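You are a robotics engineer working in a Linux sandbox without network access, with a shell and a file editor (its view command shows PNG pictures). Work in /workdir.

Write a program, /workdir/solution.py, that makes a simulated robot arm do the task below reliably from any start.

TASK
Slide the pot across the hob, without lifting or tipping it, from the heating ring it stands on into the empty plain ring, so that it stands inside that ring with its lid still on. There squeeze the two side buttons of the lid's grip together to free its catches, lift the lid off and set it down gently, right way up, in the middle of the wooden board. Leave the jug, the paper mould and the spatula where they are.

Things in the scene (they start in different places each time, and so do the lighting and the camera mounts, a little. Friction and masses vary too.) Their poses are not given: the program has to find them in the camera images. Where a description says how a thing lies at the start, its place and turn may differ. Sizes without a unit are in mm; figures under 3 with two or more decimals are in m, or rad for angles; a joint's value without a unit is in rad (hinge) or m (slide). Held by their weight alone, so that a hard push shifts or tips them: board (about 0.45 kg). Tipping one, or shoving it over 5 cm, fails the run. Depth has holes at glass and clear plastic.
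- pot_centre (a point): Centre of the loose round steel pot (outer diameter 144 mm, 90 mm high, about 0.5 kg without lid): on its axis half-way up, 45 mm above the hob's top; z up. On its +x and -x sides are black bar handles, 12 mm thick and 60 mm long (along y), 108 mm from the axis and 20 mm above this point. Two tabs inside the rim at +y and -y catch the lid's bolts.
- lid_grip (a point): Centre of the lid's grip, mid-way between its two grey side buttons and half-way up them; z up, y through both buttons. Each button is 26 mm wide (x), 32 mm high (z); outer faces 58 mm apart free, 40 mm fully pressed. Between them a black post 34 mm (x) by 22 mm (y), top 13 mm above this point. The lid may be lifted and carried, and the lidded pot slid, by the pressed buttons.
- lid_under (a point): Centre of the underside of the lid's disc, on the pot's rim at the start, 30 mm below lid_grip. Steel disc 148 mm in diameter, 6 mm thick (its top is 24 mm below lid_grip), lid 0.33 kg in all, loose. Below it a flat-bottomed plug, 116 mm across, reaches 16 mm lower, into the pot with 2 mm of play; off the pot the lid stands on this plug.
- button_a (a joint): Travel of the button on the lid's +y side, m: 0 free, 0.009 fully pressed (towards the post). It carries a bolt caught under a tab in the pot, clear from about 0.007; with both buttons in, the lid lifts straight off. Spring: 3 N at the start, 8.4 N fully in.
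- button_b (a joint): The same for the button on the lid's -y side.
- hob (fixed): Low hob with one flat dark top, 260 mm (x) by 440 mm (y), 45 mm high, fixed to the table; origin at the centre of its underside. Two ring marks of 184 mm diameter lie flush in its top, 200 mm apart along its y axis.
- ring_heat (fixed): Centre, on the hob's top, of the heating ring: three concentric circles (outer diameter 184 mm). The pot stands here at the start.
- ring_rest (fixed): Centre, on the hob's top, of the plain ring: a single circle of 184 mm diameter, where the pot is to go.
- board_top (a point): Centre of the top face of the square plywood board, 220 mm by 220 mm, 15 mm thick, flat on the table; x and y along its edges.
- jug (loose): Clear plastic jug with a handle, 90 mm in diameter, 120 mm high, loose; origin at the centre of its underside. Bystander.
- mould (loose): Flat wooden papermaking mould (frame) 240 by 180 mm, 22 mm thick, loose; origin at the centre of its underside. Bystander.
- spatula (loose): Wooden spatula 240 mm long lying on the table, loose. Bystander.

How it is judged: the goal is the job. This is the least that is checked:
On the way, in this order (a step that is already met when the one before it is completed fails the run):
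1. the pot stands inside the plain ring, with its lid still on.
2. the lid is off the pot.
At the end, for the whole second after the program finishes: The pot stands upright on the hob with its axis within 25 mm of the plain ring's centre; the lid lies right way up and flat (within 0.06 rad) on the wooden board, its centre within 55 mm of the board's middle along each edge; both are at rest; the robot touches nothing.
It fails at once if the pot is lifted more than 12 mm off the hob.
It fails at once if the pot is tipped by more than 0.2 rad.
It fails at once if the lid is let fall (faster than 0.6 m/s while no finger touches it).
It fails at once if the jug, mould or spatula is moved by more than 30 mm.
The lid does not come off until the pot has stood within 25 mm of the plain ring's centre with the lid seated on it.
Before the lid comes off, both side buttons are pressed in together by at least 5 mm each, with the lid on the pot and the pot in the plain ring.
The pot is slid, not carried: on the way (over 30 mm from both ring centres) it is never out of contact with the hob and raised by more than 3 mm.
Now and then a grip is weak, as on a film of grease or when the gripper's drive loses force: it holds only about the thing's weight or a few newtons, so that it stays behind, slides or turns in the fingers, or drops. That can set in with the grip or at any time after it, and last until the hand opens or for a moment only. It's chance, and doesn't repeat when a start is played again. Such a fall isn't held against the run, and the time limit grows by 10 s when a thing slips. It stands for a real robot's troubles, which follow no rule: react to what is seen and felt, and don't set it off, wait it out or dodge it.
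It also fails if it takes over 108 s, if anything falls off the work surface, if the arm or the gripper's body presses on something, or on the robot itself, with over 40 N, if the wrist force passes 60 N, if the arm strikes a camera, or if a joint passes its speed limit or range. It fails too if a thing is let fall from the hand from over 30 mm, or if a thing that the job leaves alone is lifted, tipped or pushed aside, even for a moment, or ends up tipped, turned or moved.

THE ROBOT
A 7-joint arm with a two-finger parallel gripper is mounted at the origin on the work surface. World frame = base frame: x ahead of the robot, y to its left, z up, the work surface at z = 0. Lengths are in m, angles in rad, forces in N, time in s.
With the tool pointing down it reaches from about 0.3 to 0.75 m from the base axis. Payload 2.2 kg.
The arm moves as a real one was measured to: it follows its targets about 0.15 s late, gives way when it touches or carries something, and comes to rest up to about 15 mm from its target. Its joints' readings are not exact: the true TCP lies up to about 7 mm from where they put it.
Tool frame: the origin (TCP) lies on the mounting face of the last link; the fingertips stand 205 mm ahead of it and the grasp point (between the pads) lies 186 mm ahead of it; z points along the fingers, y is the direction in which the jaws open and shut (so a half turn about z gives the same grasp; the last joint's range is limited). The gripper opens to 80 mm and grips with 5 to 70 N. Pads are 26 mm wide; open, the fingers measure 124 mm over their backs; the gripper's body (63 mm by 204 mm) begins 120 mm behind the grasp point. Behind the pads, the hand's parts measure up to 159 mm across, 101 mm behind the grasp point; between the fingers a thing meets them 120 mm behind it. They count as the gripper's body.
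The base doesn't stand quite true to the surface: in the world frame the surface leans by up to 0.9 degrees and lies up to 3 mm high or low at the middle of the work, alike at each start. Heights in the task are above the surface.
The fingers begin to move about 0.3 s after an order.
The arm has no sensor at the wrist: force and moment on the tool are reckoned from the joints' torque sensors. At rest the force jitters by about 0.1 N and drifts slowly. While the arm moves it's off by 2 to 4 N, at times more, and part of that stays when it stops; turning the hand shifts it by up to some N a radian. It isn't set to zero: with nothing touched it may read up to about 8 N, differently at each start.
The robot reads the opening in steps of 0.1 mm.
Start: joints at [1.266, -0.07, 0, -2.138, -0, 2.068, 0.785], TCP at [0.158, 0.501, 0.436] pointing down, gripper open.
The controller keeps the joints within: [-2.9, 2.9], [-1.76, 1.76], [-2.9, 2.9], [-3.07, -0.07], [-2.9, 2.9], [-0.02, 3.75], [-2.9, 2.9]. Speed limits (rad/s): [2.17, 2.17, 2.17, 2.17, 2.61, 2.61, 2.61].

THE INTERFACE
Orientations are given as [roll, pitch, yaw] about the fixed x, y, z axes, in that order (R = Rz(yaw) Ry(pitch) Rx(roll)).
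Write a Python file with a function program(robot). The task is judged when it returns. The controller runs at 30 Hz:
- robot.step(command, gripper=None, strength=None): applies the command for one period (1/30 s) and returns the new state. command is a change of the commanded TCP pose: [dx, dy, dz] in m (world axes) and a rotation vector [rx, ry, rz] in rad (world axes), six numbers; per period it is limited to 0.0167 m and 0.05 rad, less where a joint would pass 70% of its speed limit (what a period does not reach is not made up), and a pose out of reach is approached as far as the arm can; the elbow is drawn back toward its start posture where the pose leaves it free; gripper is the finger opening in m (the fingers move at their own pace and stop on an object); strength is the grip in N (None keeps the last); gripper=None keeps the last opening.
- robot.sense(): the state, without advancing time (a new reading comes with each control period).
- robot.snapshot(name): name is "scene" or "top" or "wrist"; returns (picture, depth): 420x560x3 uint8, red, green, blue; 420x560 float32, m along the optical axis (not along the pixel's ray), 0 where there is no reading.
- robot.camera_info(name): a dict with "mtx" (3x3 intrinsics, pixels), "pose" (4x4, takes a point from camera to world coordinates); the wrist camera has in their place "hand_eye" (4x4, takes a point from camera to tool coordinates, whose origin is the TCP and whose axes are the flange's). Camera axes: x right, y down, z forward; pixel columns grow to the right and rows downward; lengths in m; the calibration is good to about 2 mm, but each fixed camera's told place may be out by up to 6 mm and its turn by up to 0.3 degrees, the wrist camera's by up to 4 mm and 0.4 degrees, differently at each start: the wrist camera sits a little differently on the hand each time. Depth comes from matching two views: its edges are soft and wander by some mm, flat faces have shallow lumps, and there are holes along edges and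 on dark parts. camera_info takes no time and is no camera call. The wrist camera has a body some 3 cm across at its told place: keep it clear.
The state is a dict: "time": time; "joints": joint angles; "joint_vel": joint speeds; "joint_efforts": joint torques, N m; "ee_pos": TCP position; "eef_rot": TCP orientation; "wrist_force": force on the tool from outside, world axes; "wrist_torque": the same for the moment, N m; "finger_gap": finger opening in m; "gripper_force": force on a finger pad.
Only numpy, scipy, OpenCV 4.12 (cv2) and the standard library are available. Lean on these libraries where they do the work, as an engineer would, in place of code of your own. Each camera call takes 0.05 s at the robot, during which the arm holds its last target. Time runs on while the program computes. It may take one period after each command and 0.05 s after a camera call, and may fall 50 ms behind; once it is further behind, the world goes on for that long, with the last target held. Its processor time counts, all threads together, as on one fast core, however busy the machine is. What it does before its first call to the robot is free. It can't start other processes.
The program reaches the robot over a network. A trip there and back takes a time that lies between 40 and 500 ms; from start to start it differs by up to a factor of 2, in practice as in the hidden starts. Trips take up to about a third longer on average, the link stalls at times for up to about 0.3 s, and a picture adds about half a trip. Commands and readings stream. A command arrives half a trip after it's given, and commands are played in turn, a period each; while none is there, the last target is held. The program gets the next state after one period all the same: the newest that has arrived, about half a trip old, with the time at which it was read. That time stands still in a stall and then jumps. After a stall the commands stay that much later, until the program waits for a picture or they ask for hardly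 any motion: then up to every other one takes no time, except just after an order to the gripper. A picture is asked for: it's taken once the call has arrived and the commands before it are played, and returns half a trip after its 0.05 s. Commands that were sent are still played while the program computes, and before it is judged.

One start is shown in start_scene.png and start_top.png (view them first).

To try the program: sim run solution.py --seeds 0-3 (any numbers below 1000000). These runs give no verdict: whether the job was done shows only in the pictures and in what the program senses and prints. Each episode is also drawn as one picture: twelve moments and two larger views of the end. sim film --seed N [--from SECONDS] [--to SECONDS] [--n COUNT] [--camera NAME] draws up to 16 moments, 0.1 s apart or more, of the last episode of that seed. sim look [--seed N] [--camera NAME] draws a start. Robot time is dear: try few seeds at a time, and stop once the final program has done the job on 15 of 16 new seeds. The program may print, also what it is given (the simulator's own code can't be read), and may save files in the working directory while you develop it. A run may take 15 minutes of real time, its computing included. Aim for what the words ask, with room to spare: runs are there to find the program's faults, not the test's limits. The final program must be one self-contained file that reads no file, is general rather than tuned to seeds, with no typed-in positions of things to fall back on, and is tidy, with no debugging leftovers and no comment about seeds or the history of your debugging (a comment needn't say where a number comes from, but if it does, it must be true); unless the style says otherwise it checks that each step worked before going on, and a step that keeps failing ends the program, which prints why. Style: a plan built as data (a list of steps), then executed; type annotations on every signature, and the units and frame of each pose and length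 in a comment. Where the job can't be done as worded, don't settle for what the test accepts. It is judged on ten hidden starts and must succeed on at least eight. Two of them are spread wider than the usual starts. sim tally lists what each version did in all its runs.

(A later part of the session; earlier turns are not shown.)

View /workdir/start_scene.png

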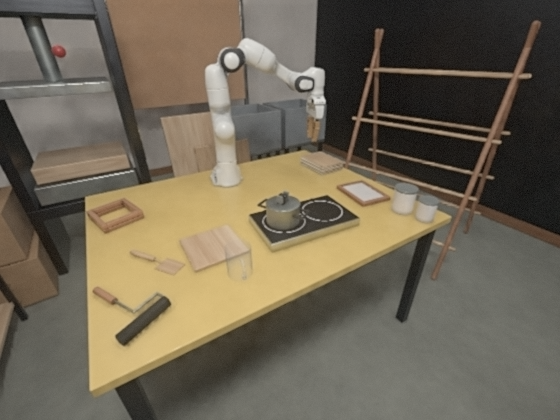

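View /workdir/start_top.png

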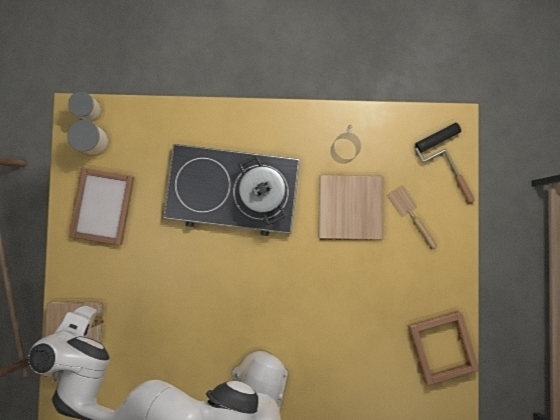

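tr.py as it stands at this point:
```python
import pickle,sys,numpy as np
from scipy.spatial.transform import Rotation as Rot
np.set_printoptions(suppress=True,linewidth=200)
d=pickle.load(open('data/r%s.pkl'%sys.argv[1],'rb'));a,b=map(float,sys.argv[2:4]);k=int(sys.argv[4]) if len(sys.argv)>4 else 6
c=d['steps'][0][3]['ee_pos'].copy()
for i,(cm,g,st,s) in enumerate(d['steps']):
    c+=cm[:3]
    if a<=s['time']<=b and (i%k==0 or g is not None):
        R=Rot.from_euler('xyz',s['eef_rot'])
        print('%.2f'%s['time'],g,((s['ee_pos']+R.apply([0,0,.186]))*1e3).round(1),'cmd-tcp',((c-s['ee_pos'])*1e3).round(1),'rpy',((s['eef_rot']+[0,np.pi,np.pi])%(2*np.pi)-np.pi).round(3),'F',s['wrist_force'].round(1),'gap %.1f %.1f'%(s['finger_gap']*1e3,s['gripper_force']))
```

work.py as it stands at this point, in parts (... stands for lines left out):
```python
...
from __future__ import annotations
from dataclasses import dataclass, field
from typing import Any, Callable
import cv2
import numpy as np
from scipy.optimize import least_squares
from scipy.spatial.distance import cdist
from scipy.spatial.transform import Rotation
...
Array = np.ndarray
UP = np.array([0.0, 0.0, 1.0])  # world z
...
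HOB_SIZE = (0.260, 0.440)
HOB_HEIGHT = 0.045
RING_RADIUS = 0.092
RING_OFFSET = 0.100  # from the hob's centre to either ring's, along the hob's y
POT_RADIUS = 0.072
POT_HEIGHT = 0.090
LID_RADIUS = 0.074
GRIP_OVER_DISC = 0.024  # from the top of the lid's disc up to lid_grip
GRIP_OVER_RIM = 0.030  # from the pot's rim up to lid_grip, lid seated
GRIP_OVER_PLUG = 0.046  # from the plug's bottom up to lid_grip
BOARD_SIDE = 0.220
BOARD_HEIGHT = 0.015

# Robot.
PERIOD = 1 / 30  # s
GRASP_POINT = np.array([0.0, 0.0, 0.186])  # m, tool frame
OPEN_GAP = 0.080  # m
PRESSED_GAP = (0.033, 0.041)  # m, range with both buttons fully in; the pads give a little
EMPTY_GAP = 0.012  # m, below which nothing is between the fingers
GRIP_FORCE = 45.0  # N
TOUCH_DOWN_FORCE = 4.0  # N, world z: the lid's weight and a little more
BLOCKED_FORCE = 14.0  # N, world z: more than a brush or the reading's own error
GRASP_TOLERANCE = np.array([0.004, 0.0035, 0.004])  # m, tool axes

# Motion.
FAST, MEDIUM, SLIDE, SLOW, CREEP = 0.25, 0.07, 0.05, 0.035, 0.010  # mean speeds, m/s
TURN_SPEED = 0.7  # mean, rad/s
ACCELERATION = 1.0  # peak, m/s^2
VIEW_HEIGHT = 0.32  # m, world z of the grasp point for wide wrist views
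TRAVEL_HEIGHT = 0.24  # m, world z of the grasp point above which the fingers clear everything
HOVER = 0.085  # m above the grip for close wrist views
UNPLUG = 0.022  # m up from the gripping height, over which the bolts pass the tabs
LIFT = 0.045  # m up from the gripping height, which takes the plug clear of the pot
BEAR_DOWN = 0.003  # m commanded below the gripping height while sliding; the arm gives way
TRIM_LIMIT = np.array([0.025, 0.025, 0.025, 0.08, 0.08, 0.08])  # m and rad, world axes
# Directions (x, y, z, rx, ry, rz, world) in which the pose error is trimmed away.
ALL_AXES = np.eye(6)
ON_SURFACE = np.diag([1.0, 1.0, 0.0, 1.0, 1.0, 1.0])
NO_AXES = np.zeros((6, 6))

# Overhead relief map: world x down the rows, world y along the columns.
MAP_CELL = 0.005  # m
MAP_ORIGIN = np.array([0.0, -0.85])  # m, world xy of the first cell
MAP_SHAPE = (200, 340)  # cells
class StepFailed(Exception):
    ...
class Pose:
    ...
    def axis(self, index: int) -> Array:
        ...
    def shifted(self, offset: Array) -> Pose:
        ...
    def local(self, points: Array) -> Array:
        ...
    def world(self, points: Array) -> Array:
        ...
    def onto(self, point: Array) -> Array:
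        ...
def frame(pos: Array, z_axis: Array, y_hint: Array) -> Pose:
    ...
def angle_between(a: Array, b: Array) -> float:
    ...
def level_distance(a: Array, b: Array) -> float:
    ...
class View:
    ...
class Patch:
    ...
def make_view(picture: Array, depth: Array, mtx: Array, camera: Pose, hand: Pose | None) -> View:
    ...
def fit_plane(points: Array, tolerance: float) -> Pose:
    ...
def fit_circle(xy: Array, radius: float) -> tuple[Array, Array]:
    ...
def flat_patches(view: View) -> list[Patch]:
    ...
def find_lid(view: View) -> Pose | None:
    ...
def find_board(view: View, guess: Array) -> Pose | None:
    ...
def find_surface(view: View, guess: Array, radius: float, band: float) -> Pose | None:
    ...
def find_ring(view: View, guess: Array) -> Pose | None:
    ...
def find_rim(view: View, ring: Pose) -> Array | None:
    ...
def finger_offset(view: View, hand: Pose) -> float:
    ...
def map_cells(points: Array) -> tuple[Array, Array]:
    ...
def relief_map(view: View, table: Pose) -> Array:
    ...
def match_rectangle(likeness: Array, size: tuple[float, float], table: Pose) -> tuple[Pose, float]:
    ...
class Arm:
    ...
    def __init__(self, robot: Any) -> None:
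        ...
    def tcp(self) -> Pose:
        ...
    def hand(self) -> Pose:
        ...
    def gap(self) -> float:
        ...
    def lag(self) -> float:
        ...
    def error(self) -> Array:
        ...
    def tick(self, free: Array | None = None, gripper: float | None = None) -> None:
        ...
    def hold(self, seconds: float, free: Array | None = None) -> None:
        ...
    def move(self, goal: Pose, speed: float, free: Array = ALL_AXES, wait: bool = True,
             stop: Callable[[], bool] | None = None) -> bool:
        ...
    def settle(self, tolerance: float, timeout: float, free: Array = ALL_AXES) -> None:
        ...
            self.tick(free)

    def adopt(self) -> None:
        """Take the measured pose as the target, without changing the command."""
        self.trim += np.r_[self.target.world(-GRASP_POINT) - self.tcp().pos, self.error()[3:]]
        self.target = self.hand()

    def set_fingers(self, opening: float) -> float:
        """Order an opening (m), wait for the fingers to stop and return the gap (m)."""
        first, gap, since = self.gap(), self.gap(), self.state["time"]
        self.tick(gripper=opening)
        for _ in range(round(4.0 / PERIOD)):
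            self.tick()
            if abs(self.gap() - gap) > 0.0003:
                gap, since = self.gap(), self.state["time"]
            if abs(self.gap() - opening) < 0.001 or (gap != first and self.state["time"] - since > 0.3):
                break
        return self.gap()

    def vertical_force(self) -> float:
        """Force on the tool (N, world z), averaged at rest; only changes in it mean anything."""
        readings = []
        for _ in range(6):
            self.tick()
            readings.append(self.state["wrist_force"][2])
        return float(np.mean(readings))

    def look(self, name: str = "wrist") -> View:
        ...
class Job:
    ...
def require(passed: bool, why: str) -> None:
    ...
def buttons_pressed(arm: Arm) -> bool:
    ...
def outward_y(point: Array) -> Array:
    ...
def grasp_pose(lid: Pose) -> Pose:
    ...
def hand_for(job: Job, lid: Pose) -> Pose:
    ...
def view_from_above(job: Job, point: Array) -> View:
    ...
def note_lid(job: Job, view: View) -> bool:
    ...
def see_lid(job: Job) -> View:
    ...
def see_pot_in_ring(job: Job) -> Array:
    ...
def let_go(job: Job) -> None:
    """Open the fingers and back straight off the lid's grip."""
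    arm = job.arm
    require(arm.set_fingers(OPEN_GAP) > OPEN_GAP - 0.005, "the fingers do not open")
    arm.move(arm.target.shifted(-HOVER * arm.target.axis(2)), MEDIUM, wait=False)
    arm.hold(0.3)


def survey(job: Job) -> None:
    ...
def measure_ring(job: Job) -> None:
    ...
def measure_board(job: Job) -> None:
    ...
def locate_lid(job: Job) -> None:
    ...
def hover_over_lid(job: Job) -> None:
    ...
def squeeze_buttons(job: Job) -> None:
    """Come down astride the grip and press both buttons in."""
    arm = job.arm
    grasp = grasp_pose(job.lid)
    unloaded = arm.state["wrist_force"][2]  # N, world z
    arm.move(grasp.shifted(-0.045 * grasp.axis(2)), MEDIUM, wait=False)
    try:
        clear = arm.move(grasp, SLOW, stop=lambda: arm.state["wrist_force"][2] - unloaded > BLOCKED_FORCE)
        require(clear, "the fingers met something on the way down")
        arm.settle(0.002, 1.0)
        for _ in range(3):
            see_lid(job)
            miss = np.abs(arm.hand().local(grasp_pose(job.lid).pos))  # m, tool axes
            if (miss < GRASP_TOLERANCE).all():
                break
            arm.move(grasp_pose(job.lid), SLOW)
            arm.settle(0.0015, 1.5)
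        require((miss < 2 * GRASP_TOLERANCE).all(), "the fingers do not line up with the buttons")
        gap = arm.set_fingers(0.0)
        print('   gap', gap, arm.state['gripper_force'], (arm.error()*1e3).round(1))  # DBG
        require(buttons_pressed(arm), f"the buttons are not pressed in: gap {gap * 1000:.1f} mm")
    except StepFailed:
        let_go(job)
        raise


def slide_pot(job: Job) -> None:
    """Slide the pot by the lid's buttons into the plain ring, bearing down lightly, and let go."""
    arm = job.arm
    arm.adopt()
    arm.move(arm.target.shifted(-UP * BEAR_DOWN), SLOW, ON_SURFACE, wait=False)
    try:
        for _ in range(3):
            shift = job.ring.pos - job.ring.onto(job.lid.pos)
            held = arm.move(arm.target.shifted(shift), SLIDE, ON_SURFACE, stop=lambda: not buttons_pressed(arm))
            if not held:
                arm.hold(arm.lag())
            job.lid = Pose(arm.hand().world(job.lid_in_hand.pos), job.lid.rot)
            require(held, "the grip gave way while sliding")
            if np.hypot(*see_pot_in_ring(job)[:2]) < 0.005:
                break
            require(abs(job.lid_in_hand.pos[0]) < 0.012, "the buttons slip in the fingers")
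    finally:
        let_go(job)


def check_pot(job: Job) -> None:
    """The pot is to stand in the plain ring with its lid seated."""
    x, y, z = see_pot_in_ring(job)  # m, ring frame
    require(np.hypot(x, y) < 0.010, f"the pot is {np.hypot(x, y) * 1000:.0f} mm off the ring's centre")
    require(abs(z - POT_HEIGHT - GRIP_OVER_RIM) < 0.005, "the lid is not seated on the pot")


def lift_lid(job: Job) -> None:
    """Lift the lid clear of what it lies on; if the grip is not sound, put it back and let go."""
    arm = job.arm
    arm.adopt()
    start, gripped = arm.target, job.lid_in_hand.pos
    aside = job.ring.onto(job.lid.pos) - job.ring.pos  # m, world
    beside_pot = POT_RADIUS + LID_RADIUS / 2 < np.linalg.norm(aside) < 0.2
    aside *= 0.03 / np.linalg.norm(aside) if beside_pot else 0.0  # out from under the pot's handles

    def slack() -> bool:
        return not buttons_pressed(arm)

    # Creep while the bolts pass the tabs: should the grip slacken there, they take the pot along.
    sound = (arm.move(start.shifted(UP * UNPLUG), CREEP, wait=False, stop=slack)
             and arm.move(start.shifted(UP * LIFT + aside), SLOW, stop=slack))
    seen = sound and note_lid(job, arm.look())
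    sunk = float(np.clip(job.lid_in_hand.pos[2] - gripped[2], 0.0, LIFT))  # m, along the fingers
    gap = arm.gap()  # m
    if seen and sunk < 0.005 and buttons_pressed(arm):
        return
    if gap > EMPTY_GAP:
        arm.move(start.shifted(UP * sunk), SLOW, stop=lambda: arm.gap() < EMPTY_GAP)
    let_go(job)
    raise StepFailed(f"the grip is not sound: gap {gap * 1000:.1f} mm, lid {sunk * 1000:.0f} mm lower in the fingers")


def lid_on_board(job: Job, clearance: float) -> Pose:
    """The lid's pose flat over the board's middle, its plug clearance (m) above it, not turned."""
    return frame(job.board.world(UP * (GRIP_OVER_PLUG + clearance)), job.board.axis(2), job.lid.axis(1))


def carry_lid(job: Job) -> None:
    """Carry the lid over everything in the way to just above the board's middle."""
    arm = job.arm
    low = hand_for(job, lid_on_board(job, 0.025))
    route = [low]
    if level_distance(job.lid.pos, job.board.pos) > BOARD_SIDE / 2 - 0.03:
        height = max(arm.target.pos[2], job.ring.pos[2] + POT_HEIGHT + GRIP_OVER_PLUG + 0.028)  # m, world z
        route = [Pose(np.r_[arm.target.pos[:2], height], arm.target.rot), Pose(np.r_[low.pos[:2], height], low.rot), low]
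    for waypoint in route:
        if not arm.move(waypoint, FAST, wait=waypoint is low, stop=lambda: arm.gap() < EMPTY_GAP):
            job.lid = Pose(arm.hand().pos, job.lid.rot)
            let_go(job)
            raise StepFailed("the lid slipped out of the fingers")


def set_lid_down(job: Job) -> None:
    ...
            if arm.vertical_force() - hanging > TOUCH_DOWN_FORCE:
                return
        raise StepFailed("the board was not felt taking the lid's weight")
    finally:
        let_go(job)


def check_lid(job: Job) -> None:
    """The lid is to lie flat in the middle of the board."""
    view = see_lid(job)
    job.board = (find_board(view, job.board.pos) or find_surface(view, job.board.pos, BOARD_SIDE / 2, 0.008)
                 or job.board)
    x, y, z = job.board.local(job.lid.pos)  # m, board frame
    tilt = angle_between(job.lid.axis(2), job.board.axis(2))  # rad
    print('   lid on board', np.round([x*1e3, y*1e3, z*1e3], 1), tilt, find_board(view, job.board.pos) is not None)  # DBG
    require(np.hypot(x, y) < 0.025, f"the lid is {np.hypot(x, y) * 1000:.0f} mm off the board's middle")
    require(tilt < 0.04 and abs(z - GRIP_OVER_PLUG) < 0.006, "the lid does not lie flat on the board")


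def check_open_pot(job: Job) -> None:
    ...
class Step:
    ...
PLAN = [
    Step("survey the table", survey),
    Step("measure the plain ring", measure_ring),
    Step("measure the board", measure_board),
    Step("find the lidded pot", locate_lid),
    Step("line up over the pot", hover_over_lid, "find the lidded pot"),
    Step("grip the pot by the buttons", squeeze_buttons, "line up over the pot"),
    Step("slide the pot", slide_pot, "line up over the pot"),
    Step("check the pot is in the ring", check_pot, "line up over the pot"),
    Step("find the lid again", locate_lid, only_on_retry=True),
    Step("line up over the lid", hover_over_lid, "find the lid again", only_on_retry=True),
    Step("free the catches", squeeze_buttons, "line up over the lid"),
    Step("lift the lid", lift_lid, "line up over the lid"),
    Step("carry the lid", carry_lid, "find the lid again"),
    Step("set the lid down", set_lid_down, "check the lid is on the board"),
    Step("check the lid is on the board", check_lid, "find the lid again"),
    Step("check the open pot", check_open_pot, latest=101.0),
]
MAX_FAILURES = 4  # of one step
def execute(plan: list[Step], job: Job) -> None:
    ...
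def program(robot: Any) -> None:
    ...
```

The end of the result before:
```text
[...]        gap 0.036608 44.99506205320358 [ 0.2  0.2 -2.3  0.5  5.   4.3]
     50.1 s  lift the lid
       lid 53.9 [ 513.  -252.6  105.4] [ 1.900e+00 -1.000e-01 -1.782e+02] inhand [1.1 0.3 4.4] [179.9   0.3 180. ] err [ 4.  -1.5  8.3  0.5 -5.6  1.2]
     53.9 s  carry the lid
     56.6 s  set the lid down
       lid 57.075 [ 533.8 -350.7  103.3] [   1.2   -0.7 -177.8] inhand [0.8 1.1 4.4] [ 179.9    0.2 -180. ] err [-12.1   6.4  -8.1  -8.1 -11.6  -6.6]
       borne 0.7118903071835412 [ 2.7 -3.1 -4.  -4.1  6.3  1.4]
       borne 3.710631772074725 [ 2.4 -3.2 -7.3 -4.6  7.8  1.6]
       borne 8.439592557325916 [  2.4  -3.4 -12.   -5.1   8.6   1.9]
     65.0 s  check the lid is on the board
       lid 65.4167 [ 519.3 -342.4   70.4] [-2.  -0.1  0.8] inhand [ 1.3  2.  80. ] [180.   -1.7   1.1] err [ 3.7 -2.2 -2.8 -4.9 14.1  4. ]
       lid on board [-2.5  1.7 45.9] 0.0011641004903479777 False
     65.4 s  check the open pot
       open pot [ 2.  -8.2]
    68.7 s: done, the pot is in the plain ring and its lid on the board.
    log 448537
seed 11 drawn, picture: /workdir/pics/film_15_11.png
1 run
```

```bash
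cd /workdir; python3 tr.py 478382 34.3 40 3; sim film --seed 10 --from 34.6 --to 40 --n 16 --camera wrist; python3 tr.py 448537 37.9 41.5 3
```

```text
34.34 None [676.3 178.9 182.4] cmd-tcp [-6.2 -2.6 10.9] rpy [ 0.006 -0.038 -0.538] F [4.8 7.7 0.7] gap 36.7 44.9
34.44 None [676.2 178.9 183.2] cmd-tcp [-6.5 -2.6 12.1] rpy [ 0.006 -0.039 -0.538] F [4.9 7.5 0.7] gap 36.7 44.9
34.54 None [676.2 178.8 184. ] cmd-tcp [-6.7 -2.7 15.3] rpy [ 0.007 -0.039 -0.539] F [5.3 7.5 0.6] gap 36.7 44.9
34.58 0.066 [676.1 178.9 184.3] cmd-tcp [-6.8 -2.7 16.7] rpy [ 0.007 -0.039 -0.539] F [5.4 7.5 0.6] gap 36.7 44.9
34.64 None [676.  178.8 184.8] cmd-tcp [-6.9 -2.8 19.8] rpy [ 0.007 -0.039 -0.539] F [5.5 7.4 0.6] gap 36.7 44.9
34.74 None [675.4 178.6 185.2] cmd-tcp [-7.  -2.8 24.6] rpy [ 0.006 -0.038 -0.539] F [5.7 7.5 0.6] gap 36.7 44.9
34.84 None [674.6 178.4 185.3] cmd-tcp [-6.9 -2.7 28.6] rpy [ 0.004 -0.036 -0.539] F [5.8 7.8 0.8] gap 36.7 44.9
34.93 None [673.8 178.2 186. ] cmd-tcp [-6.6 -2.7 29.9] rpy [ 0.002 -0.035 -0.539] F [5.8 8.2 0.8] gap 36.7 44.9
35.04 None [672.5 177.8 188.9] cmd-tcp [-5.7 -2.4 27.1] rpy [ 0.001 -0.033 -0.539] F [5.8 7.8 0.6] gap 36.7 44.9
35.08 0.0 [672.  177.6 190.4] cmd-tcp [-5.2 -2.2 25.7] rpy [ 0.    -0.033 -0.539] F [5.5 7.9 0.4] gap 36.7 44.9
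35.14 None [670.8 177.2 193.9] cmd-tcp [-4.1 -1.9 22.1] rpy [-0.001 -0.032 -0.539] F [5.2 7.7 0.3] gap 36.7 44.9
35.24 None [669.1 176.7 200.2] cmd-tcp [-2.3 -1.3 15.8] rpy [-0.002 -0.031 -0.539] F [5.3 7.8 0.8] gap 37.8 25.5
35.34 None [667.7 176.3 205.8] cmd-tcp [-0.6 -0.8 10.2] rpy [-0.003 -0.03  -0.539] F [4.6 7.8 1.2] gap 45.3 6.6
35.44 None [666.7 176.  208.9] cmd-tcp [ 0.8 -0.4  6. ] rpy [-0.005 -0.028 -0.54 ] F [4.4 8.1 1.7] gap 55.0 3.8
35.54 None [666.7 176.  210. ] cmd-tcp [ 1.6 -0.1  2.5] rpy [-0.005 -0.028 -0.54 ] F [4.4 8.2 4.2] gap 63.7 0.0
35.64 None [667.3 176.2 211.7] cmd-tcp [ 2.1  0.1 -2.6] rpy [-0.004 -0.028 -0.54 ] F [4.8 7.9 4.6] gap 65.8 0.0
35.74 None [667.  176.1 212.2] cmd-tcp [ 3.   0.3 -7.5] rpy [-0.005 -0.027 -0.54 ] F [5.1 8.  4.4] gap 65.3 0.0
35.84 None [666.8 176.1 212.4] cmd-tcp [  3.9   0.6 -12.6] rpy [-0.006 -0.027 -0.54 ] F [5.2 8.3 4.7] gap 57.5 0.2
35.94 None [667.  176.1 212.6] cmd-tcp [  4.6   0.9 -18.2] rpy [-0.005 -0.027 -0.54 ] F [4.5 7.  5. ] gap 47.9 0.6
36.03 None [666.  175.5 212. ] cmd-tcp [  5.8   1.6 -23. ] rpy [-0.008 -0.024 -0.541] F [4.2 6.2 5.8] gap 38.7 1.2
36.14 None [665.6 174.6 211.4] cmd-tcp [  6.8   2.6 -27.5] rpy [-0.01  -0.023 -0.542] F [4.1 7.1 9.8] gap 27.9 3.6
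36.24 None [665.5 174.6 210.9] cmd-tcp [  7.8   3.1 -31.7] rpy [-0.011 -0.022 -0.542] F [ 4.3  7.7 13.3] gap 17.9 8.0
36.34 0.08 [665.5 174.2 210.7] cmd-tcp [  8.8   3.8 -34. ] rpy [-0.011 -0.022 -0.542] F [ 2.5  6.2 17.8] gap 8.1 15.8
36.43 None [665.7 172.9 210.3] cmd-tcp [  8.3   5.  -33.7] rpy [-0.013 -0.021 -0.544] F [ 3.9  6.9 18.4] gap 4.5 45.1
36.54 None [666.1 173.4 209.7] cmd-tcp [  7.8   4.5 -33.1] rpy [-0.013 -0.021 -0.543] F [ 2.6  7.6 25.9] gap 4.5 45.3
36.64 None [666.6 174.  209.3] cmd-tcp [  7.4   3.9 -32.7] rpy [-0.013 -0.021 -0.543] F [ 2.   7.5 29.3] gap 4.5 45.4
36.74 None [667.1 174.7 209. ] cmd-tcp [  6.8   3.3 -31.7] rpy [-0.012 -0.021 -0.542] F [ 1.6  7.6 32.8] gap 4.5 45.5
36.83 None [667.7 175.5 208.8] cmd-tcp [  6.7   3.6 -23.7] rpy [-0.012 -0.021 -0.541] F [ 0.9  7.4 33.8] gap 4.5 45.5
36.93 None [668.  175.8 208.7] cmd-tcp [ 6.4  4.4 -8.2] rpy [-0.012 -0.021 -0.541] F [ 0.5  7.2 34.1] gap 4.5 45.5
37.03 None [667.8 175.8 208.2] cmd-tcp [ 6.2  5.7 11.6] rpy [-0.012 -0.021 -0.541] F [ 2.4  5.4 18.9] gap 6.9 4.3
37.13 None [664.2 174.2 192.7] cmd-tcp [ 5.9  7.5 45.7] rpy [-0.028 -0.006 -0.541] F [ 0.2  3.6 19.3] gap 15.4 9.8
37.23 None [666.7 174.  190.3] cmd-tcp [ 4.2  8.8 61.3] rpy [-0.027 -0.007 -0.543] F [ 2.8  6.8 15.7] gap 25.1 19.3
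37.34 None [667.3 174.3 191.1] cmd-tcp [ 4.4  9.5 65.3] rpy [-0.026 -0.009 -0.542] F [2.6 6.8 7.2] gap 36.0 18.3
37.44 None [669.5 175.7 194.3] cmd-tcp [ 4.1  9.  62.1] rpy [-0.021 -0.013 -0.541] F [ 3.1  7.8 -0.2] gap 46.0 15.9
37.54 None [673.8 179.  205.1] cmd-tcp [ 1.8  6.6 51.3] rpy [-0.013 -0.019 -0.539] F [ 4.   8.1 -1.6] gap 55.9 13.6
37.63 None [675.8 181.3 222.1] cmd-tcp [ 0.1  4.5 34.3] rpy [-0.01  -0.022 -0.537] F [ 4.1  8.2 -0.7] gap 65.2 13.0
37.74 None [677.7 183.8 243.5] cmd-tcp [-0.9  2.4 12.9] rpy [-0.003 -0.028 -0.533] F [5.  9.9 1.6] gap 75.9 10.1
37.83 None [677.7 184.8 253.8] cmd-tcp [-1.4  1.2  2.5] rpy [-0.001 -0.03  -0.531] F [3.8 9.6 2.5] gap 79.4 10.1
37.94 None [677.4 185.1 254.6] cmd-tcp [-2.4  0.4  1.7] rpy [-0.002 -0.029 -0.529] F [4.6 9.2 0.9] gap 80.0 10.2
38.03 None [677.2 185.1 252.5] cmd-tcp [-3.6 -0.2  3.8] rpy [-0.004 -0.027 -0.529] F [4.3 9.5 0.5] gap 80.0 10.1
38.14 None [677.  185.1 251. ] cmd-tcp [-4.8 -0.8  5.6] rpy [-0.005 -0.025 -0.529] F [3.9 9.5 0.5] gap 80.0 10.2
38.24 None [677.  185.1 250.9] cmd-tcp [-5.7 -1.3  6.1] rpy [-0.005 -0.025 -0.529] F [4.3 9.2 0.9] gap 80.0 10.1
38.34 None [677.  185.1 250.9] cmd-tcp [-6.7 -1.8  6.5] rpy [-0.005 -0.025 -0.528] F [4.  9.4 0.7] gap 80.0 10.1
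38.44 None [677.  185.1 250.9] cmd-tcp [-7.6 -2.2  6.9] rpy [-0.006 -0.025 -0.527] F [4.  9.3 0.6] gap 80.0 10.1
38.53 None [677.  185.1 250.9] cmd-tcp [-8.6 -2.7  7.4] rpy [-0.006 -0.025 -0.525] F [4.  9.3 0.7] gap 80.0 10.1
38.63 None [676.8 185.  250.8] cmd-tcp [-9.4 -3.2  7.8] rpy [-0.006 -0.025 -0.522] F [4.  9.3 0.7] gap 80.0 10.1
38.74 None [676.5 184.9 250.8] cmd-tcp [-10.2  -3.6   8.4] rpy [-0.007 -0.024 -0.519] F [4.1 9.1 0.5] gap 80.0 10.1
39.48 None [671.6 183.5 253. ] cmd-tcp [-6.8 -2.7  6.6] rpy [-0.011 -0.021 -0.505] F [4.2 9.8 0.4] gap 80.0 10.1
39.58 None [671.4 183.5 252.8] cmd-tcp [-4.5  0.2  7.9] rpy [-0.011 -0.02  -0.505] F [4.4 9.9 0.4] gap 80.0 10.1
39.67 None [671.3 183.4 252.7] cmd-tcp [ 0.5  6.4 10. ] rpy [-0.011 -0.02  -0.505] F [4.1 9.7 0.4] gap 80.0 10.1
39.77 None [671.3 183.4 252.6] cmd-tcp [ 7.9 15.2 12.7] rpy [-0.011 -0.02  -0.505] F [4.  9.7 0.5] gap 80.0 10.1
39.87 None [671.3 183.4 252.7] cmd-tcp [17.2 25.9 15.8] rpy [-0.011 -0.02  -0.505] F [4.  9.7 0.5] gap 80.0 10.1
39.98 None [670.8 183.4 252.6] cmd-tcp [28.  37.4 19.1] rpy [-0.012 -0.019 -0.504] F [4.4 9.4 0.1] gap 80.0 10.1
picture: /workdir/pics/part_1_10.png
37.98 None [494.7  22.7 213.1] cmd-tcp [ 10.2 -50.1   7.1] rpy [-0.031 -0.015  0.087] F [-5.9  3.9 -6.5] gap 36.6 45.0
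38.01 0.066 [494.9  22.7 213.4] cmd-tcp [ 10.8 -59.3   6.9] rpy [-0.031 -0.015  0.087] F [-6.   4.3 -6.5] gap 36.6 45.0
38.08 None [495.4  22.  214. ] cmd-tcp [ 12.2 -78.7   6.5] rpy [-0.031 -0.015  0.086] F [-6.2  5.3 -6.5] gap 36.6 45.0
38.18 None [496.5  16.9 214.5] cmd-tcp [  14.  -107.3    6. ] rpy [-0.031 -0.015  0.075] F [-5.9  7.2 -6.2] gap 36.6 45.0
38.27 None [497.9   4.8 215. ] cmd-tcp [  15.5 -131.9    5.6] rpy [-0.03  -0.015  0.063] F [-6.1  7.5 -6.6] gap 36.6 45.0
38.38 None [500.1 -20.  215.6] cmd-tcp [  16.3 -144.9    5. ] rpy [-0.028 -0.015  0.054] F [-6.1  6.7 -5.6] gap 36.6 45.0
38.48 None [502.1 -50.5 216.3] cmd-tcp [  17.3 -152.     4.3] rpy [-0.026 -0.016  0.049] F [-6.4  6.3 -5.5] gap 36.6 45.0
38.52 0.0 [502.8 -61.6 216.5] cmd-tcp [  17.6 -153.1    4. ] rpy [-0.026 -0.016  0.048] F [-6.1  6.  -5.7] gap 36.6 45.0
38.58 None [504.  -84.9 217. ] cmd-tcp [  18.4 -153.5    3.4] rpy [-0.026 -0.017  0.047] F [-5.3  4.5 -5.8] gap 37.6 24.5
38.68 None [ 505.6 -121.8  217.6] cmd-tcp [  19.5 -149.3    2.6] rpy [-0.028 -0.018  0.047] F [-5.1  4.9 -5.7] gap 45.3 6.6
38.78 None [ 507.1 -160.6  218.2] cmd-tcp [  20.4 -139.1    1.7] rpy [-0.033 -0.017  0.05 ] F [-5.   5.6 -5.2] gap 54.9 3.8
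38.88 None [ 509.  -200.1  219.6] cmd-tcp [  20.5 -122.6   -0.1] rpy [-0.043 -0.016  0.055] F [-5.9  4.5 -1.4] gap 63.7 0.0
38.98 None [ 510.7 -235.1  222.1] cmd-tcp [  20.2 -103.7   -3.2] rpy [-0.053 -0.013  0.061] F [-6.1  4.9 -1.9] gap 65.7 0.0
39.08 None [ 512.2 -271.4  222.8] cmd-tcp [ 19.  -75.1  -4.9] rpy [-0.058 -0.008  0.068] F [-5.5  3.9 -2.2] gap 65.3 0.0
39.18 None [ 514.1 -299.4  221.7] cmd-tcp [ 17.2 -50.1  -6.5] rpy [-0.059 -0.002  0.074] F [-5.5  4.5 -1.8] gap 57.5 0.0
39.28 None [ 516.5 -321.6  219.9] cmd-tcp [ 14.8 -32.8 -14.9] rpy [-0.058  0.005  0.08 ] F [-5.9  4.5 -1.8] gap 47.9 0.0
39.38 None [ 518.8 -337.1  218.1] cmd-tcp [ 12.  -18.9 -30.5] rpy [-0.055  0.012  0.085] F [-6.3  4.1 -1.9] gap 37.9 0.0
39.48 None [ 520.9 -345.3  216.2] cmd-tcp [  9.2 -10.4 -50.6] rpy [-0.051  0.018  0.089] F [-6.1  3.6 -2.2] gap 27.9 0.0
39.58 None [ 523.1 -346.9  214. ] cmd-tcp [  6.4  -7.6 -71.5] rpy [-0.046  0.022  0.094] F [-5.9  4.3 -1.1] gap 17.8 0.0
39.68 None [ 523.3 -347.4  207.8] cmd-tcp [  5.   -5.3 -86.1] rpy [-0.039  0.028  0.097] F [-5.5  4.1  0.1] gap 7.8 0.0
39.71 0.08 [ 522.7 -347.3  205.1] cmd-tcp [  5.   -4.6 -83.4] rpy [-0.035  0.03   0.097] F [-6.   4.4 -0.6] gap 5.4 0.0
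39.78 None [ 520.3 -347.1  194.3] cmd-tcp [  5.1  -2.7 -72.6] rpy [-0.023  0.042  0.098] F [-6.1  4.4 -0.4] gap 1.2 0.0
39.88 None [ 519.8 -347.2  173.9] cmd-tcp [  3.5  -0.4 -52.2] rpy [-0.01   0.052  0.099] F [-6.1  3.8 -0.1] gap 0.5 0.0
39.98 None [ 521.3 -346.8  148.4] cmd-tcp [  1.3   0.3 -26.6] rpy [-0.004  0.055  0.1  ] F [-5.2  4.5 -0.8] gap 0.5 0.0
40.08 None [ 522.4 -346.   124. ] cmd-tcp [-0.2 -0.  -2.2] rpy [-0.001  0.057  0.1  ] F [-5.2  4.2 -3.7] gap 0.5 0.0
40.18 None [ 523.8 -346.5  112.9] cmd-tcp [-1.5  0.5 11. ] rpy [-0.001  0.056  0.101] F [-5.6  4.1 -4.4] gap 0.5 0.0
40.27 None [ 524.9 -347.1  113.9] cmd-tcp [-1.9  1.5 20.3] rpy [-0.002  0.052  0.101] F [-5.6  4.3 -3.4] gap 0.9 0.0
40.38 None [ 526.1 -347.7  117.8] cmd-tcp [-2.1  2.6 34. ] rpy [-0.004  0.045  0.1  ] F [-6.1  4.1 -3.1] gap 9.0 0.0
40.48 None [ 526.9 -347.6  119.6] cmd-tcp [-2.6  3.3 54.3] rpy [-0.003  0.041  0.099] F [-6.1  4.5 -3.3] gap 18.7 0.0
40.58 None [ 527.4 -347.2  120.1] cmd-tcp [-3.2  3.8 77.2] rpy [-0.002  0.039  0.1  ] F [-5.8  4.4 -3.9] gap 28.7 0.0
40.68 None [ 529.4 -347.6  124.9] cmd-tcp [-4.3  4.4 93.4] rpy [-0.004  0.031  0.1  ] F [-6.2  4.7 -5.2] gap 38.7 0.0
40.78 None [ 535.  -349.8  139.2] cmd-tcp [-6.9  5.6 94.4] rpy [-0.016  0.01   0.1  ] F [-5.8  3.4 -4.8] gap 48.6 0.0
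40.88 None [ 539.6 -351.   162. ] cmd-tcp [-9.3  6.5 79.2] rpy [-0.025 -0.011  0.101] F [-5.2  3.5 -4.1] gap 58.6 0.0
40.98 None [ 541.  -350.   188.9] cmd-tcp [-10.    6.3  53.8] rpy [-0.027 -0.025  0.101] F [-5.   3.8 -2.6] gap 68.6 0.0
41.08 None [ 540.8 -348.3  214.2] cmd-tcp [-9.8  5.3 33.1] rpy [-0.027 -0.036  0.102] F [-4.7  3.3 -1.3] gap 77.7 0.0
41.18 None [ 539.5 -346.6  232.8] cmd-tcp [-10.5   4.4  22.5] rpy [-0.026 -0.042  0.102] F [-5.1  3.  -1.5] gap 79.7 0.0
41.27 None [ 537.5 -345.4  241.5] cmd-tcp [-12.4   3.9  24.5] rpy [-0.025 -0.043  0.103] F [-5.2  3.  -2. ] gap 80.0 0.0
41.38 None [ 535.4 -344.8  243.1] cmd-tcp [-15.3   4.1  35.1] rpy [-0.023 -0.039  0.102] F [-4.2  2.9 -2.7] gap 80.0 0.0
41.48 None [ 533.4 -344.7  242.9] cmd-tcp [-18.5   4.8  47.8] rpy [-0.02  -0.035  0.083] F [-4.3  2.9 -3.3] gap 80.0 0.0
```

View /workdir/pics/part_1_10.png

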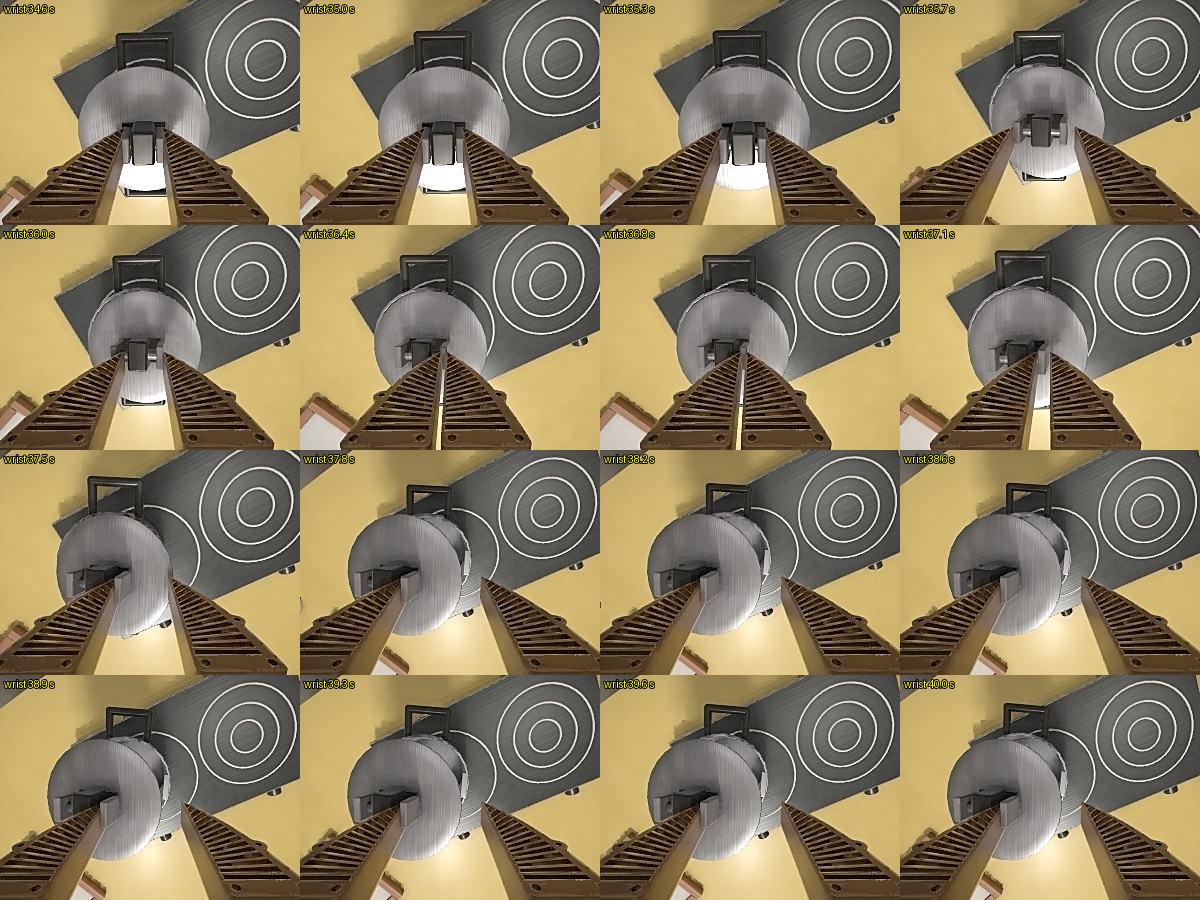

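```bash
cd /workdir; python3 - <<'E'
s=open('work.py').read()
def rep(a,b):
    global s
    assert s.count(a)==1,a
    s=s.replace(a,b)
def between(a,b,new):
    global s
    i=s.index(a);j=s.index(b,i)
    s=s[:i]+new+s[j:]
between('''    def set_fingers(''',"    def vertical_force",'''    def open_fingers(self) -> bool:
        """Open the fingers fully; False if they have not got there in 4 s."""
        self.tick(gripper=OPEN_GAP)
        for _ in range(round(4.0 / PERIOD)):
            if self.gap() > OPEN_GAP - 0.002:
                return True
            self.tick()
        return False

    def close_fingers(self) -> None:
        """Close the open fingers and wait, 4 s at most, until they stop on something."""
        gap, since = self.gap(), self.state["time"]
        self.tick(gripper=0.0)
        for _ in range(round(4.0 / PERIOD)):
            self.tick()
            if abs(self.gap() - gap) > 0.0003:
                gap, since = self.gap(), self.state["time"]
            if gap < OPEN_GAP - 0.005 and self.state["time"] - since > 0.3:
                return

''')
rep('require(arm.set_fingers(OPEN_GAP) > OPEN_GAP - 0.005, "the','require(arm.open_fingers(), "the')
rep("        gap = arm.set_fingers(0.0)\n        print('   gap', gap,","        arm.close_fingers()\n        print('   gap', arm.gap(),")
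rep("not pressed in: gap {gap * 1000:.1f}","not pressed in: gap {arm.gap() * 1000:.1f}")
rep("EMPTY_GAP = 0.012  # m, below which nothing is between the fingers","LOST_GAP = 0.028  # m, below which the buttons have left the fingers")
between("UNPLUG =","BEAR_DOWN =","LIFT = 0.026  # m, first lift: takes the plug out, yet the fingertips stay astride a lid that stays behind\n")
between("def lift_lid(","def lid_on_board(",'''def lift_lid(job: Job) -> None:
    """Lift the lid just clear of what it lies on; if the grip is not sound, put it back and let go."""
    arm = job.arm
    arm.adopt()
    start, gripped = arm.target, job.lid_in_hand.pos
    # Creep: should the grip slacken while the bolts pass the tabs, they take the pot along.
    seen = (arm.move(start.shifted(UP * LIFT), CREEP, stop=lambda: not buttons_pressed(arm))
            and note_lid(job, arm.look()))
    sunk = float(np.clip(job.lid_in_hand.pos[2] - gripped[2], 0.0, LIFT))  # m, along the fingers
    gap = arm.gap()  # m
    if seen and sunk < 0.004 and buttons_pressed(arm):
        return
    if gap > LOST_GAP:
        arm.move(start.shifted(UP * sunk), SLOW)
    let_go(job)
    raise StepFailed(f"the grip is not sound: gap {gap * 1000:.1f} mm, lid {sunk * 1000:.0f} mm lower in the fingers")


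''')
between("def carry_lid(","def check_lid(",'''def route_to_board(job: Job) -> list[Pose]:
    """Hand poses that take the lifted lid over everything in the way to just above the board's middle."""
    here, low = job.arm.target, hand_for(job, lid_on_board(job, 0.028))
    if level_distance(job.lid.pos, job.board.pos) < BOARD_SIDE / 2 - 0.03:
        return [low]
    route = []
    aside = job.ring.onto(job.lid.pos) - job.ring.pos  # m, world
    if POT_RADIUS + LID_RADIUS / 2 < np.linalg.norm(aside) < 0.2:  # first out from under the pot's handles
        here = here.shifted(0.03 * aside / np.linalg.norm(aside))
        route.append(here)
    height = max(here.pos[2], job.ring.pos[2] + POT_HEIGHT + GRIP_OVER_PLUG + 0.04)  # m, world z
    return route + [Pose(np.r_[pose.pos[:2], height], pose.rot) for pose in (here, low)] + [low]


def carry_lid(job: Job) -> None:
    """Carry the lid to the board; if it slips out, open the hand and rise at once, clear of its grip."""
    arm = job.arm
    route = route_to_board(job)
    for waypoint in route:
        if not arm.move(waypoint, FAST, wait=waypoint is route[-1], stop=lambda: arm.gap() < LOST_GAP):
            job.lid = Pose(arm.hand().pos, job.lid.rot)
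            arm.tick(gripper=OPEN_GAP)
            arm.move(arm.target.shifted(UP * HOVER), FAST)
            raise StepFailed("the lid slipped out of the fingers")


def set_lid_down(job: Job) -> None:
    """Lower the lid until the board takes its weight, and let go."""
    arm = job.arm
    view = arm.look()
    note_lid(job, view)
    try:
        require(arm.gap() > LOST_GAP and np.linalg.norm(job.lid_in_hand.pos) < 0.04,
                "the lid slipped out of the fingers")
        job.board = find_surface(view, job.board.pos, BOARD_SIDE / 2, 0.008) or job.board
        hanging = arm.vertical_force()  # N, world z
        arm.adopt()
        approach = [(0.008, SLOW, ALL_AXES)] + [(-depth, CREEP, NO_AXES) for depth in TOUCH_DOWN_DEPTHS]
        for clearance, speed, free in approach:
            held = arm.move(hand_for(job, lid_on_board(job, clearance)), speed, free, wait=clearance < 0,
                            stop=lambda: arm.gap() < LOST_GAP)
            require(held, "the lid slipped out of the fingers")
            print('   borne', arm.state['wrist_force'][2] - hanging, (arm.error()*1e3).round(1))  # DBG
            if clearance < 0 and arm.vertical_force() - hanging > TOUCH_DOWN_FORCE:
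                return
        raise StepFailed("the board was not felt taking the lid's weight")
    finally:
        let_go(job)


''')
rep("TRIM_LIMIT =","TOUCH_DOWN_DEPTHS = (0.009, 0.014, 0.020)  # m commanded below touch-down, tried in turn\nTRIM_LIMIT =")
rep("TOUCH_DOWN_FORCE = 4.0  # N, world z: the lid's weight and a little more","TOUCH_DOWN_FORCE = 3.5  # N, world z: just over the lid's weight")
rep("see_pot_in_ring(job)[:2]) < 0.005","see_pot_in_ring(job)[:2]) < 0.006")
open('work.py','w').write(s)
E
grep -n EMPTY_GAP work.py
echo 0 > k.txt; (cat work.py; echo "FAULTS=[('drop',2,-0.012),('drop',2,-0.03),('drop',2,0.06)]"; cat inj.py logw.py) > dev.py; for i in 10 12 13; do sim run dev.py --seeds $i; done
```

```text
seed 10: ran (64.42 s, 0.88 s of it while the program computed)
  peaks (forces smoothed over 0.04 s; joint_speed as a share of its limit): {'wrist_N': 16.63, 'joint_speed': 0.39}
  printed:
    fault ('drop', 2, -0.012)
      0.0 s  survey the table
      0.3 s  measure the plain ring
       ring [668.6 173.8  47.3] [0.         0.00228493 0.        ] 0.43610000000000015
      3.9 s  measure the board
       board [ 515.  -330.    18.3] [ 518.9 -339.1   23.9]
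      6.9 s  find the lidded pot
      9.1 s  line up over the pot
       lid 11.8917 [650.9 -18.3 169.7] [ -0.8  -1.3 -29.7] inhand [-5.3  0.4 89. ] [-179.9   -0.2   -0.3] err [-5.6  0.7 -2.8  2.5  3.   2.7]
     11.9 s  grip the pot by the buttons
       lid 15.6583 [648.9 -16.7 169.3] [ -0.8  -1.2 -29.9] inhand [-2.1 -0.6  1.8] [-1.798e+02 -2.000e-01  1.000e-01] err [ 0.5 -0.1 -0.4  3.  -0.   2.2]
       gap 0.036736 44.95833367109299 [ 0.2  0.1 -0.7  3.1  1.1  2.4]
     17.1 s  slide the pot
       lid 22.1667 [666.8 168.5 167.4] [  0.5   1.3 150.1] inhand [-2.1 -0.1  1.7] [ 1.794e+02  1.000e-01 -1.800e+02] err [ 1.8  4.8 -2.9  1.  -3.4  1.4]
       ring again [1.  1.  0.1]
       pot in ring [ -0.9  -8.7 119.9]
       lid 23.4917 [669.2 176.1 167.3] [  0.5   1.3 150.3] inhand [-2.5  0.1  1.7] [ 1.795e+02  1.000e-01 -1.800e+02] err [ 1.7  3.5 -2.9  0.6 -2.1 -2.4]
       ring again [-0. -1.  0.]
       pot in ring [ 1.500e+00 -1.000e-01  1.199e+02]
     26.2 s  check the pot is in the ring
       lid 26.6417 [673.3 177.3 167.6] [ -0.6  -1.4 -29. ] inhand [-1.   1.7 78.6] [-179.2   -0.2   -0.8] err [-2.1 -0.2  5.   7.6 -0.8 -1. ]
       ring again [ 1.  -2.   0.3]
       pot in ring [  4.8   3.  119.9]
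     26.6 s  free the catches
       lid 30.5417 [671.1 178.9 168.1] [ -0.5  -1.3 -29.2] inhand [-3.1 -0.4  0. ] [-1.8e+02 -1.0e-01  4.0e-01] err [-0.3  0.2  0.4 -1.   0.8 -2.6]
       gap 0.036736 44.980211555957794 [ 0.2  0.4  0.  -1.7  1.  -1.8]
     32.0 s  lift the lid
    INJECT drop 33.1583
    37.9 s: 'lift the lid' failed: the grip is not sound: gap 43.8 mm, lid 0 mm lower in the fingers
     37.9 s  line up over the lid
       lid 39.4333 [671.1 173.7 168.1] [ -0.5  -1.4 -30.2] inhand [ 0.3  4.9 86. ] [-1.799e+02  1.000e-01  1.500e+00] err [-2.3  0.7  0.   1.6 -1.7 -7.3]
     39.4 s  free the catches
       lid 43.375 [667.7 175.  167.7] [ -0.4  -1.3 -28.6] inhand [-3.4  0.5  0.6] [-1.799e+02  1.000e-01 -1.900e+00] err [ 0.1  0.   0.8 -0.9 -1.2  3.2]
       gap 0.036864 44.90424379706383 [ 0.3  0.2  0.4 -1.4  0.1  3.5]
     44.8 s  lift the lid
       lid 48.375 [663.4 173.7 187.2] [  0.4   1.3 149.5] inhand [-3.1  0.   1.3] [-180.    0. -180.] err [ 4.7  1.4  6.2  0.4 -1.   0.8]
     48.4 s  carry the lid
     52.3 s  set the lid down
       lid 52.7833 [ 526.2 -342.3   93.6] [  0.7   1.1 150.7] inhand [-3.  -0.4  1.2] [-180.    0.  180.] err [ -7.4   5.4   4.3  -8.1   4.4 -20.5]
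       borne 1.01886053701191 [ -7.1   2.6 -14.7  -8.2   5.2   0.5]
       borne 4.710645271952396 [ 2.8 -4.4 -9.6 -7.3  8.8 -1.8]
     58.5 s  check the lid is on the board
       lid 59.05 [ 516.4 -336.2   69.6] [ -1.2  -1.  -28.9] inhand [-3.2 -2.  80.5] [179.7  -0.7  -0.4] err [ 3.6 -0.8 -3.6  4.6  9.7 -0.7]
       lid on board [-2.1 -1.1 45.9] 0.0004168359507102007 True
     59.0 s  check the open pot
       open pot [ 4.  -6.6]
    62.9 s: done, the pot is in the plain ring and its lid on the board.
    log 478382
seed 10 drawn, picture: /workdir/pics/film_16_10.png
1 run
seed 12: ran (68.3 s, 0.78 s of it while the program computed)
  peaks (forces smoothed over 0.04 s; joint_speed as a share of its limit): {'wrist_N': 5.87, 'joint_speed': 0.52}
  printed:
    fault ('drop', 2, -0.03)
      0.0 s  survey the table
      0.3 s  measure the plain ring
       ring [492.  332.8  49.5] [ 0.00000000e+00 -1.00377846e-05  0.00000000e+00] 0.45276666666666676
      2.9 s  measure the board
       board [ 590.  -245.    17.1] [ 595.2 -256.6   26.7]
      6.2 s  find the lidded pot
      8.8 s  line up over the pot
       lid 11.2 [465.9 133.2 171.2] [-1.1 -0.9 -6. ] inhand [-0.8 -0.8 87.1] [-180.    -0.6   -0.4] err [-0.5  0.9 -1.1  0.1 11.  -0.8]
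     11.2 s  grip the pot by the buttons
       lid 14.8417 [463.4 134.7 170.6] [-0.9 -0.9 -7.5] inhand [-2.7 -1.4  1.4] [-179.8   -0.     1.7] err [-0.1  0.1  0.1  0.  -1.1 -2.4]
       gap 0.036608 45.00031337141991 [-0.4  0.1 -0.2 -0.   0.4 -3.3]
     16.2 s  slide the pot
       lid 21.5833 [490.8 327.2 169.1] [  0.7   1.  174.2] inhand [-2.8 -0.1  1.3] [179.5  -0.3 180. ] err [ 1.2  4.3 -3.6  1.4 -5.5  0.1]
       ring again [ 0.   2.  -0.4]
       pot in ring [  0.7  -9.1 119.9]
       lid 22.9417 [494.  334.5 169. ] [  0.7   0.9 174.3] inhand [-2.5  0.1  1.3] [ 1.795e+02 -1.000e-01  1.800e+02] err [-0.5  4.3 -3.7  1.2 -0.9 -1.2]
       ring again [-0.  -1.   0.1]
       pot in ring [  3.8  -0.8 119.8]
     25.6 s  check the pot is in the ring
       lid 26.1417 [495.7 333.9 169.3] [-0.7 -1.  -7.6] inhand [-2.1  4.3 78.5] [-179.1   -0.4    2. ] err [-1.8  0.1  4.  10.6  6.2 -2.2]
       ring again [ 2.  -1.   0.2]
       pot in ring [  3.6  -0.6 119.9]
     26.1 s  free the catches
       lid 29.9833 [493.2 334.  169.8] [-0.6 -0.9 -6.2] inhand [-2.6  0.6 -0.5] [-1.8e+02  1.0e-01 -2.1e+00] err [-0.3 -0.3  0.9 -2.4 -0.9 10.9]
       gap 0.036992 44.7633495926857 [ 0.2  0.1  0.5 -2.5 -0.7 11. ]
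     31.4 s  lift the lid
       lid 35.05 [489.2 330.7 188.7] [  0.6   1.  171.7] inhand [-2.1  0.1  0.7] [ 179.9   -0.  -180. ] err [4.2 3.3 6.4 0.7 0.8 0.8]
     35.0 s  carry the lid
    INJECT drop 35.175
    37.9 s: 'carry the lid' failed: the lid slipped out of the fingers
     37.9 s  find the lid again
     39.8 s  line up over the lid
       lid 42.6917 [499.4 331.  179.3] [-8.2  4.6 -9.2] inhand [ 2.2 -5.5 85.1] [-1.793e+02 -1.000e-01  1.000e-01] err [-0.9  2.6 -0.9  5.6  0.2  0.4]
     42.7 s  free the catches
       lid 46.5 [497.4 331.5 179.5] [-8.1  4.6 -9.2] inhand [-0.8 -0.7  1. ] [-1.799e+02  1.000e-01 -4.000e-01] err [ 1.3  0.3 -0.1  0.7  0.2  7.8]
       gap 0.036736 44.99010667204857 [ 1.2  0.3 -0.4 -0.   1.9  8.2]
     48.0 s  lift the lid
       lid 51.6417 [492.4 327.4 199. ] [  8.2  -4.5 170.2] inhand [-0.9  0.   1.3] [180.   0. 180.] err [4.8 3.4 6.5 1.2 0.  2.3]
     51.6 s  carry the lid
     55.7 s  set the lid down
       lid 56.2333 [ 604.6 -253.9   94.3] [  0.4   0.2 171.2] inhand [-1.3 -0.4  1.3] [179.9   0.  180. ] err [-10.2  -0.5   6.4 -13.3  -5.9  -4.1]
       borne 0.7901893881641713 [-10.4  -2.6 -13.2 -18.9  -7.1   0.7]
       borne 7.923278831829217 [  0.7  -3.8 -10.  -13.3  15.7 -13.7]
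     62.0 s  check the lid is on the board
       lid 62.5583 [ 593.9 -253.6   73.2] [-1.4 -0.5 -8.5] inhand [ 1.3 -4.5 80.2] [179.9  -1.2  -0.5] err [ 4.7  1.3 -3.5  4.4 11.3  1.9]
       lid on board [-1.   1.8 45.9] 0.0003930102989791112 False
     62.6 s  check the open pot
       open pot [ 9.8 -5.1]
    66.7 s: done, the pot is in the plain ring and its lid on the board.
    log 461150
seed 12 drawn, picture: /workdir/pics/film_17_12.png
1 run
seed 13: ran (73.83 s, 1.32 s of it while the program computed)
  peaks (forces smoothed over 0.04 s; joint_speed as a share of its limit): {'wrist_N': 6.4, 'joint_speed': 0.36}
  printed:
    fault ('drop', 2, 0.06)
      0.0 s  survey the table
      0.4 s  measure the plain ring
       ring [587.9 313.7  49. ] [ 0.         -0.00221772  0.        ] 0.49166666666666664
      3.5 s  measure the board
       board [ 440.  -240.    26.6] [ 434.9 -257.4   26.1]
      6.9 s  find the lidded pot
      9.4 s  line up over the pot
       lid 12.2083 [570.8 120.2 171. ] [-1.7 -1.   0.1] inhand [-7.9 -4.3 87.1] [179.9  -0.2  -2.8] err [-7.1  3.3 -1.2  1.8  2.9  0.3]
     12.2 s  grip the pot by the buttons
       lid 16.2583 [567.4 122.6 170.4] [-1.4 -1.  -1. ] inhand [-3.1 -2.8  1.6] [-1.795e+02 -1.000e-01  1.400e+00] err [ 0.3  0.4 -0.2  4.3  0.3 -5.8]
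       gap 0.036864 44.90856349468231 [-0.2  0.3 -0.5  4.3  2.1 -6. ]
     17.8 s  slide the pot
       lid 23.0583 [587.4 306.6 169. ] [   1.3    1.2 -179.6] inhand [-2.8  0.7  1.5] [179.3  -0.5 180. ] err [ 1.2  3.8 -3.7 -0.1 -7.2  0.5]
       ring again [ 0.   2.  -0.1]
       pot in ring [  1.9 -11.8 119.9]
       lid 24.55 [589.7 316.2 168.9] [   1.3    1.1 -179.4] inhand [-3.   0.5  1.5] [ 1.793e+02 -1.000e-01 -1.800e+02] err [-0.8  3.5 -3.8  0.7 -1.5 -2.5]
       ring again [-0.  -1.   0.1]
       pot in ring [  4.2  -1.2 119.9]
     27.3 s  check the pot is in the ring
       lid 27.8833 [593.7 314.8 169.3] [-1.3 -1.1 -1.8] inhand [-0.9  5.6 77.4] [-178.9   -0.3    2.3] err [-2.5 -0.6  5.1  9.   4.  -1.9]
       ring again [ 2.  -1.   0.3]
       pot in ring [  6.2  -1.6 119.9]
     27.9 s  free the catches
       lid 31.8917 [588.9 315.6 169.8] [-1.2 -1.1 -0. ] inhand [-5.9  0.  -1.1] [-180.     0.    -2.5] err [-1.1 -0.6  1.5 -1.9  0.6 13.6]
       lid 34.25 [589.6 316.8 169.1] [-1.1 -1.1 -0.2] inhand [ 0.1 -1.1  1.8] [1.8e+02 1.0e-01 1.0e-01] err [-0.6 -0.1 -0.1 -1.5 -0.9  2. ]
       gap 0.036608 44.97479394078255 [-0.4 -0.2 -0.5 -2.1 -0.1 -0.1]
     35.7 s  lift the lid
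       lid 39.3667 [585.3 313.5 188.9] [  1.2   1.1 180. ] inhand [ 0.2 -0.1  2.3] [-179.8   -0.  -180. ] err [4.1 2.5 6.2 0.2 0.1 0.1]
     39.4 s  carry the lid
    INJECT drop 40.3083
    43.1 s: 'carry the lid' failed: the lid slipped out of the fingers
     43.1 s  find the lid again
     44.9 s  line up over the lid
       lid 48.1417 [516.5  60.7  96.9] [ -1.3  -1.1 -12.6] inhand [ 0.4 -5.3 83.9] [-179.3   -0.2    1.6] err [-1.4 -0.1 -0.5  5.1  4.1  0.2]
     48.1 s  free the catches
       lid 51.7083 [514.5  61.7  97. ] [ -1.2  -1.2 -13.3] inhand [-3.3 -0.8 -0.2] [-179.9    0.     0.3] err [-1.   0.5  1.  -0.  -0.3  8.3]
       gap 0.036608 44.9998377263546 [-1.3  0.6  0.8  1.6  1.2  7.1]
     53.2 s  lift the lid
       lid 56.925 [510.8  59.5 115.7] [  1.5   1.1 167. ] inhand [-3.1  0.6 -0. ] [1.798e+02 1.000e-01 1.800e+02] err [ 3.8  0.8  7.5  4.9 -1.6 -0.5]
     56.9 s  carry the lid
     60.3 s  set the lid down
       lid 60.9083 [ 444.3 -262.   103.7] [  2.6   0.6 168.6] inhand [-3.2  0.1 -0. ] [1.798e+02 1.000e-01 1.800e+02] err [ -9.8   7.8  -3.7   8.4  -4.7 -28.1]
       borne 0.6302644018851413 [ -7.    3.5 -19.5  12.1  -7.6   7.9]
       borne 5.39689218175813 [ 0.6 -2.1 -8.9 -3.2  6.3 19.9]
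     67.3 s  check the lid is on the board
       lid 68.1167 [ 434.8 -255.8   71.4] [ -1.7  -0.8 -12.9] inhand [-6.9 -0.9 79. ] [179.5  -1.9   1.5] err [-1.7  1.  -3.3  2.8 28.2 -0.3]
       lid on board [ 0.2  0.1 45.9] 0.0008715381417212961 False
     68.1 s  check the open pot
       open pot [ 9.3 -3.8]
    72.3 s: done, the pot is in the plain ring and its lid on the board.
    log 475860
seed 13 drawn, picture: /workdir/pics/film_18_13.png
1 run
```

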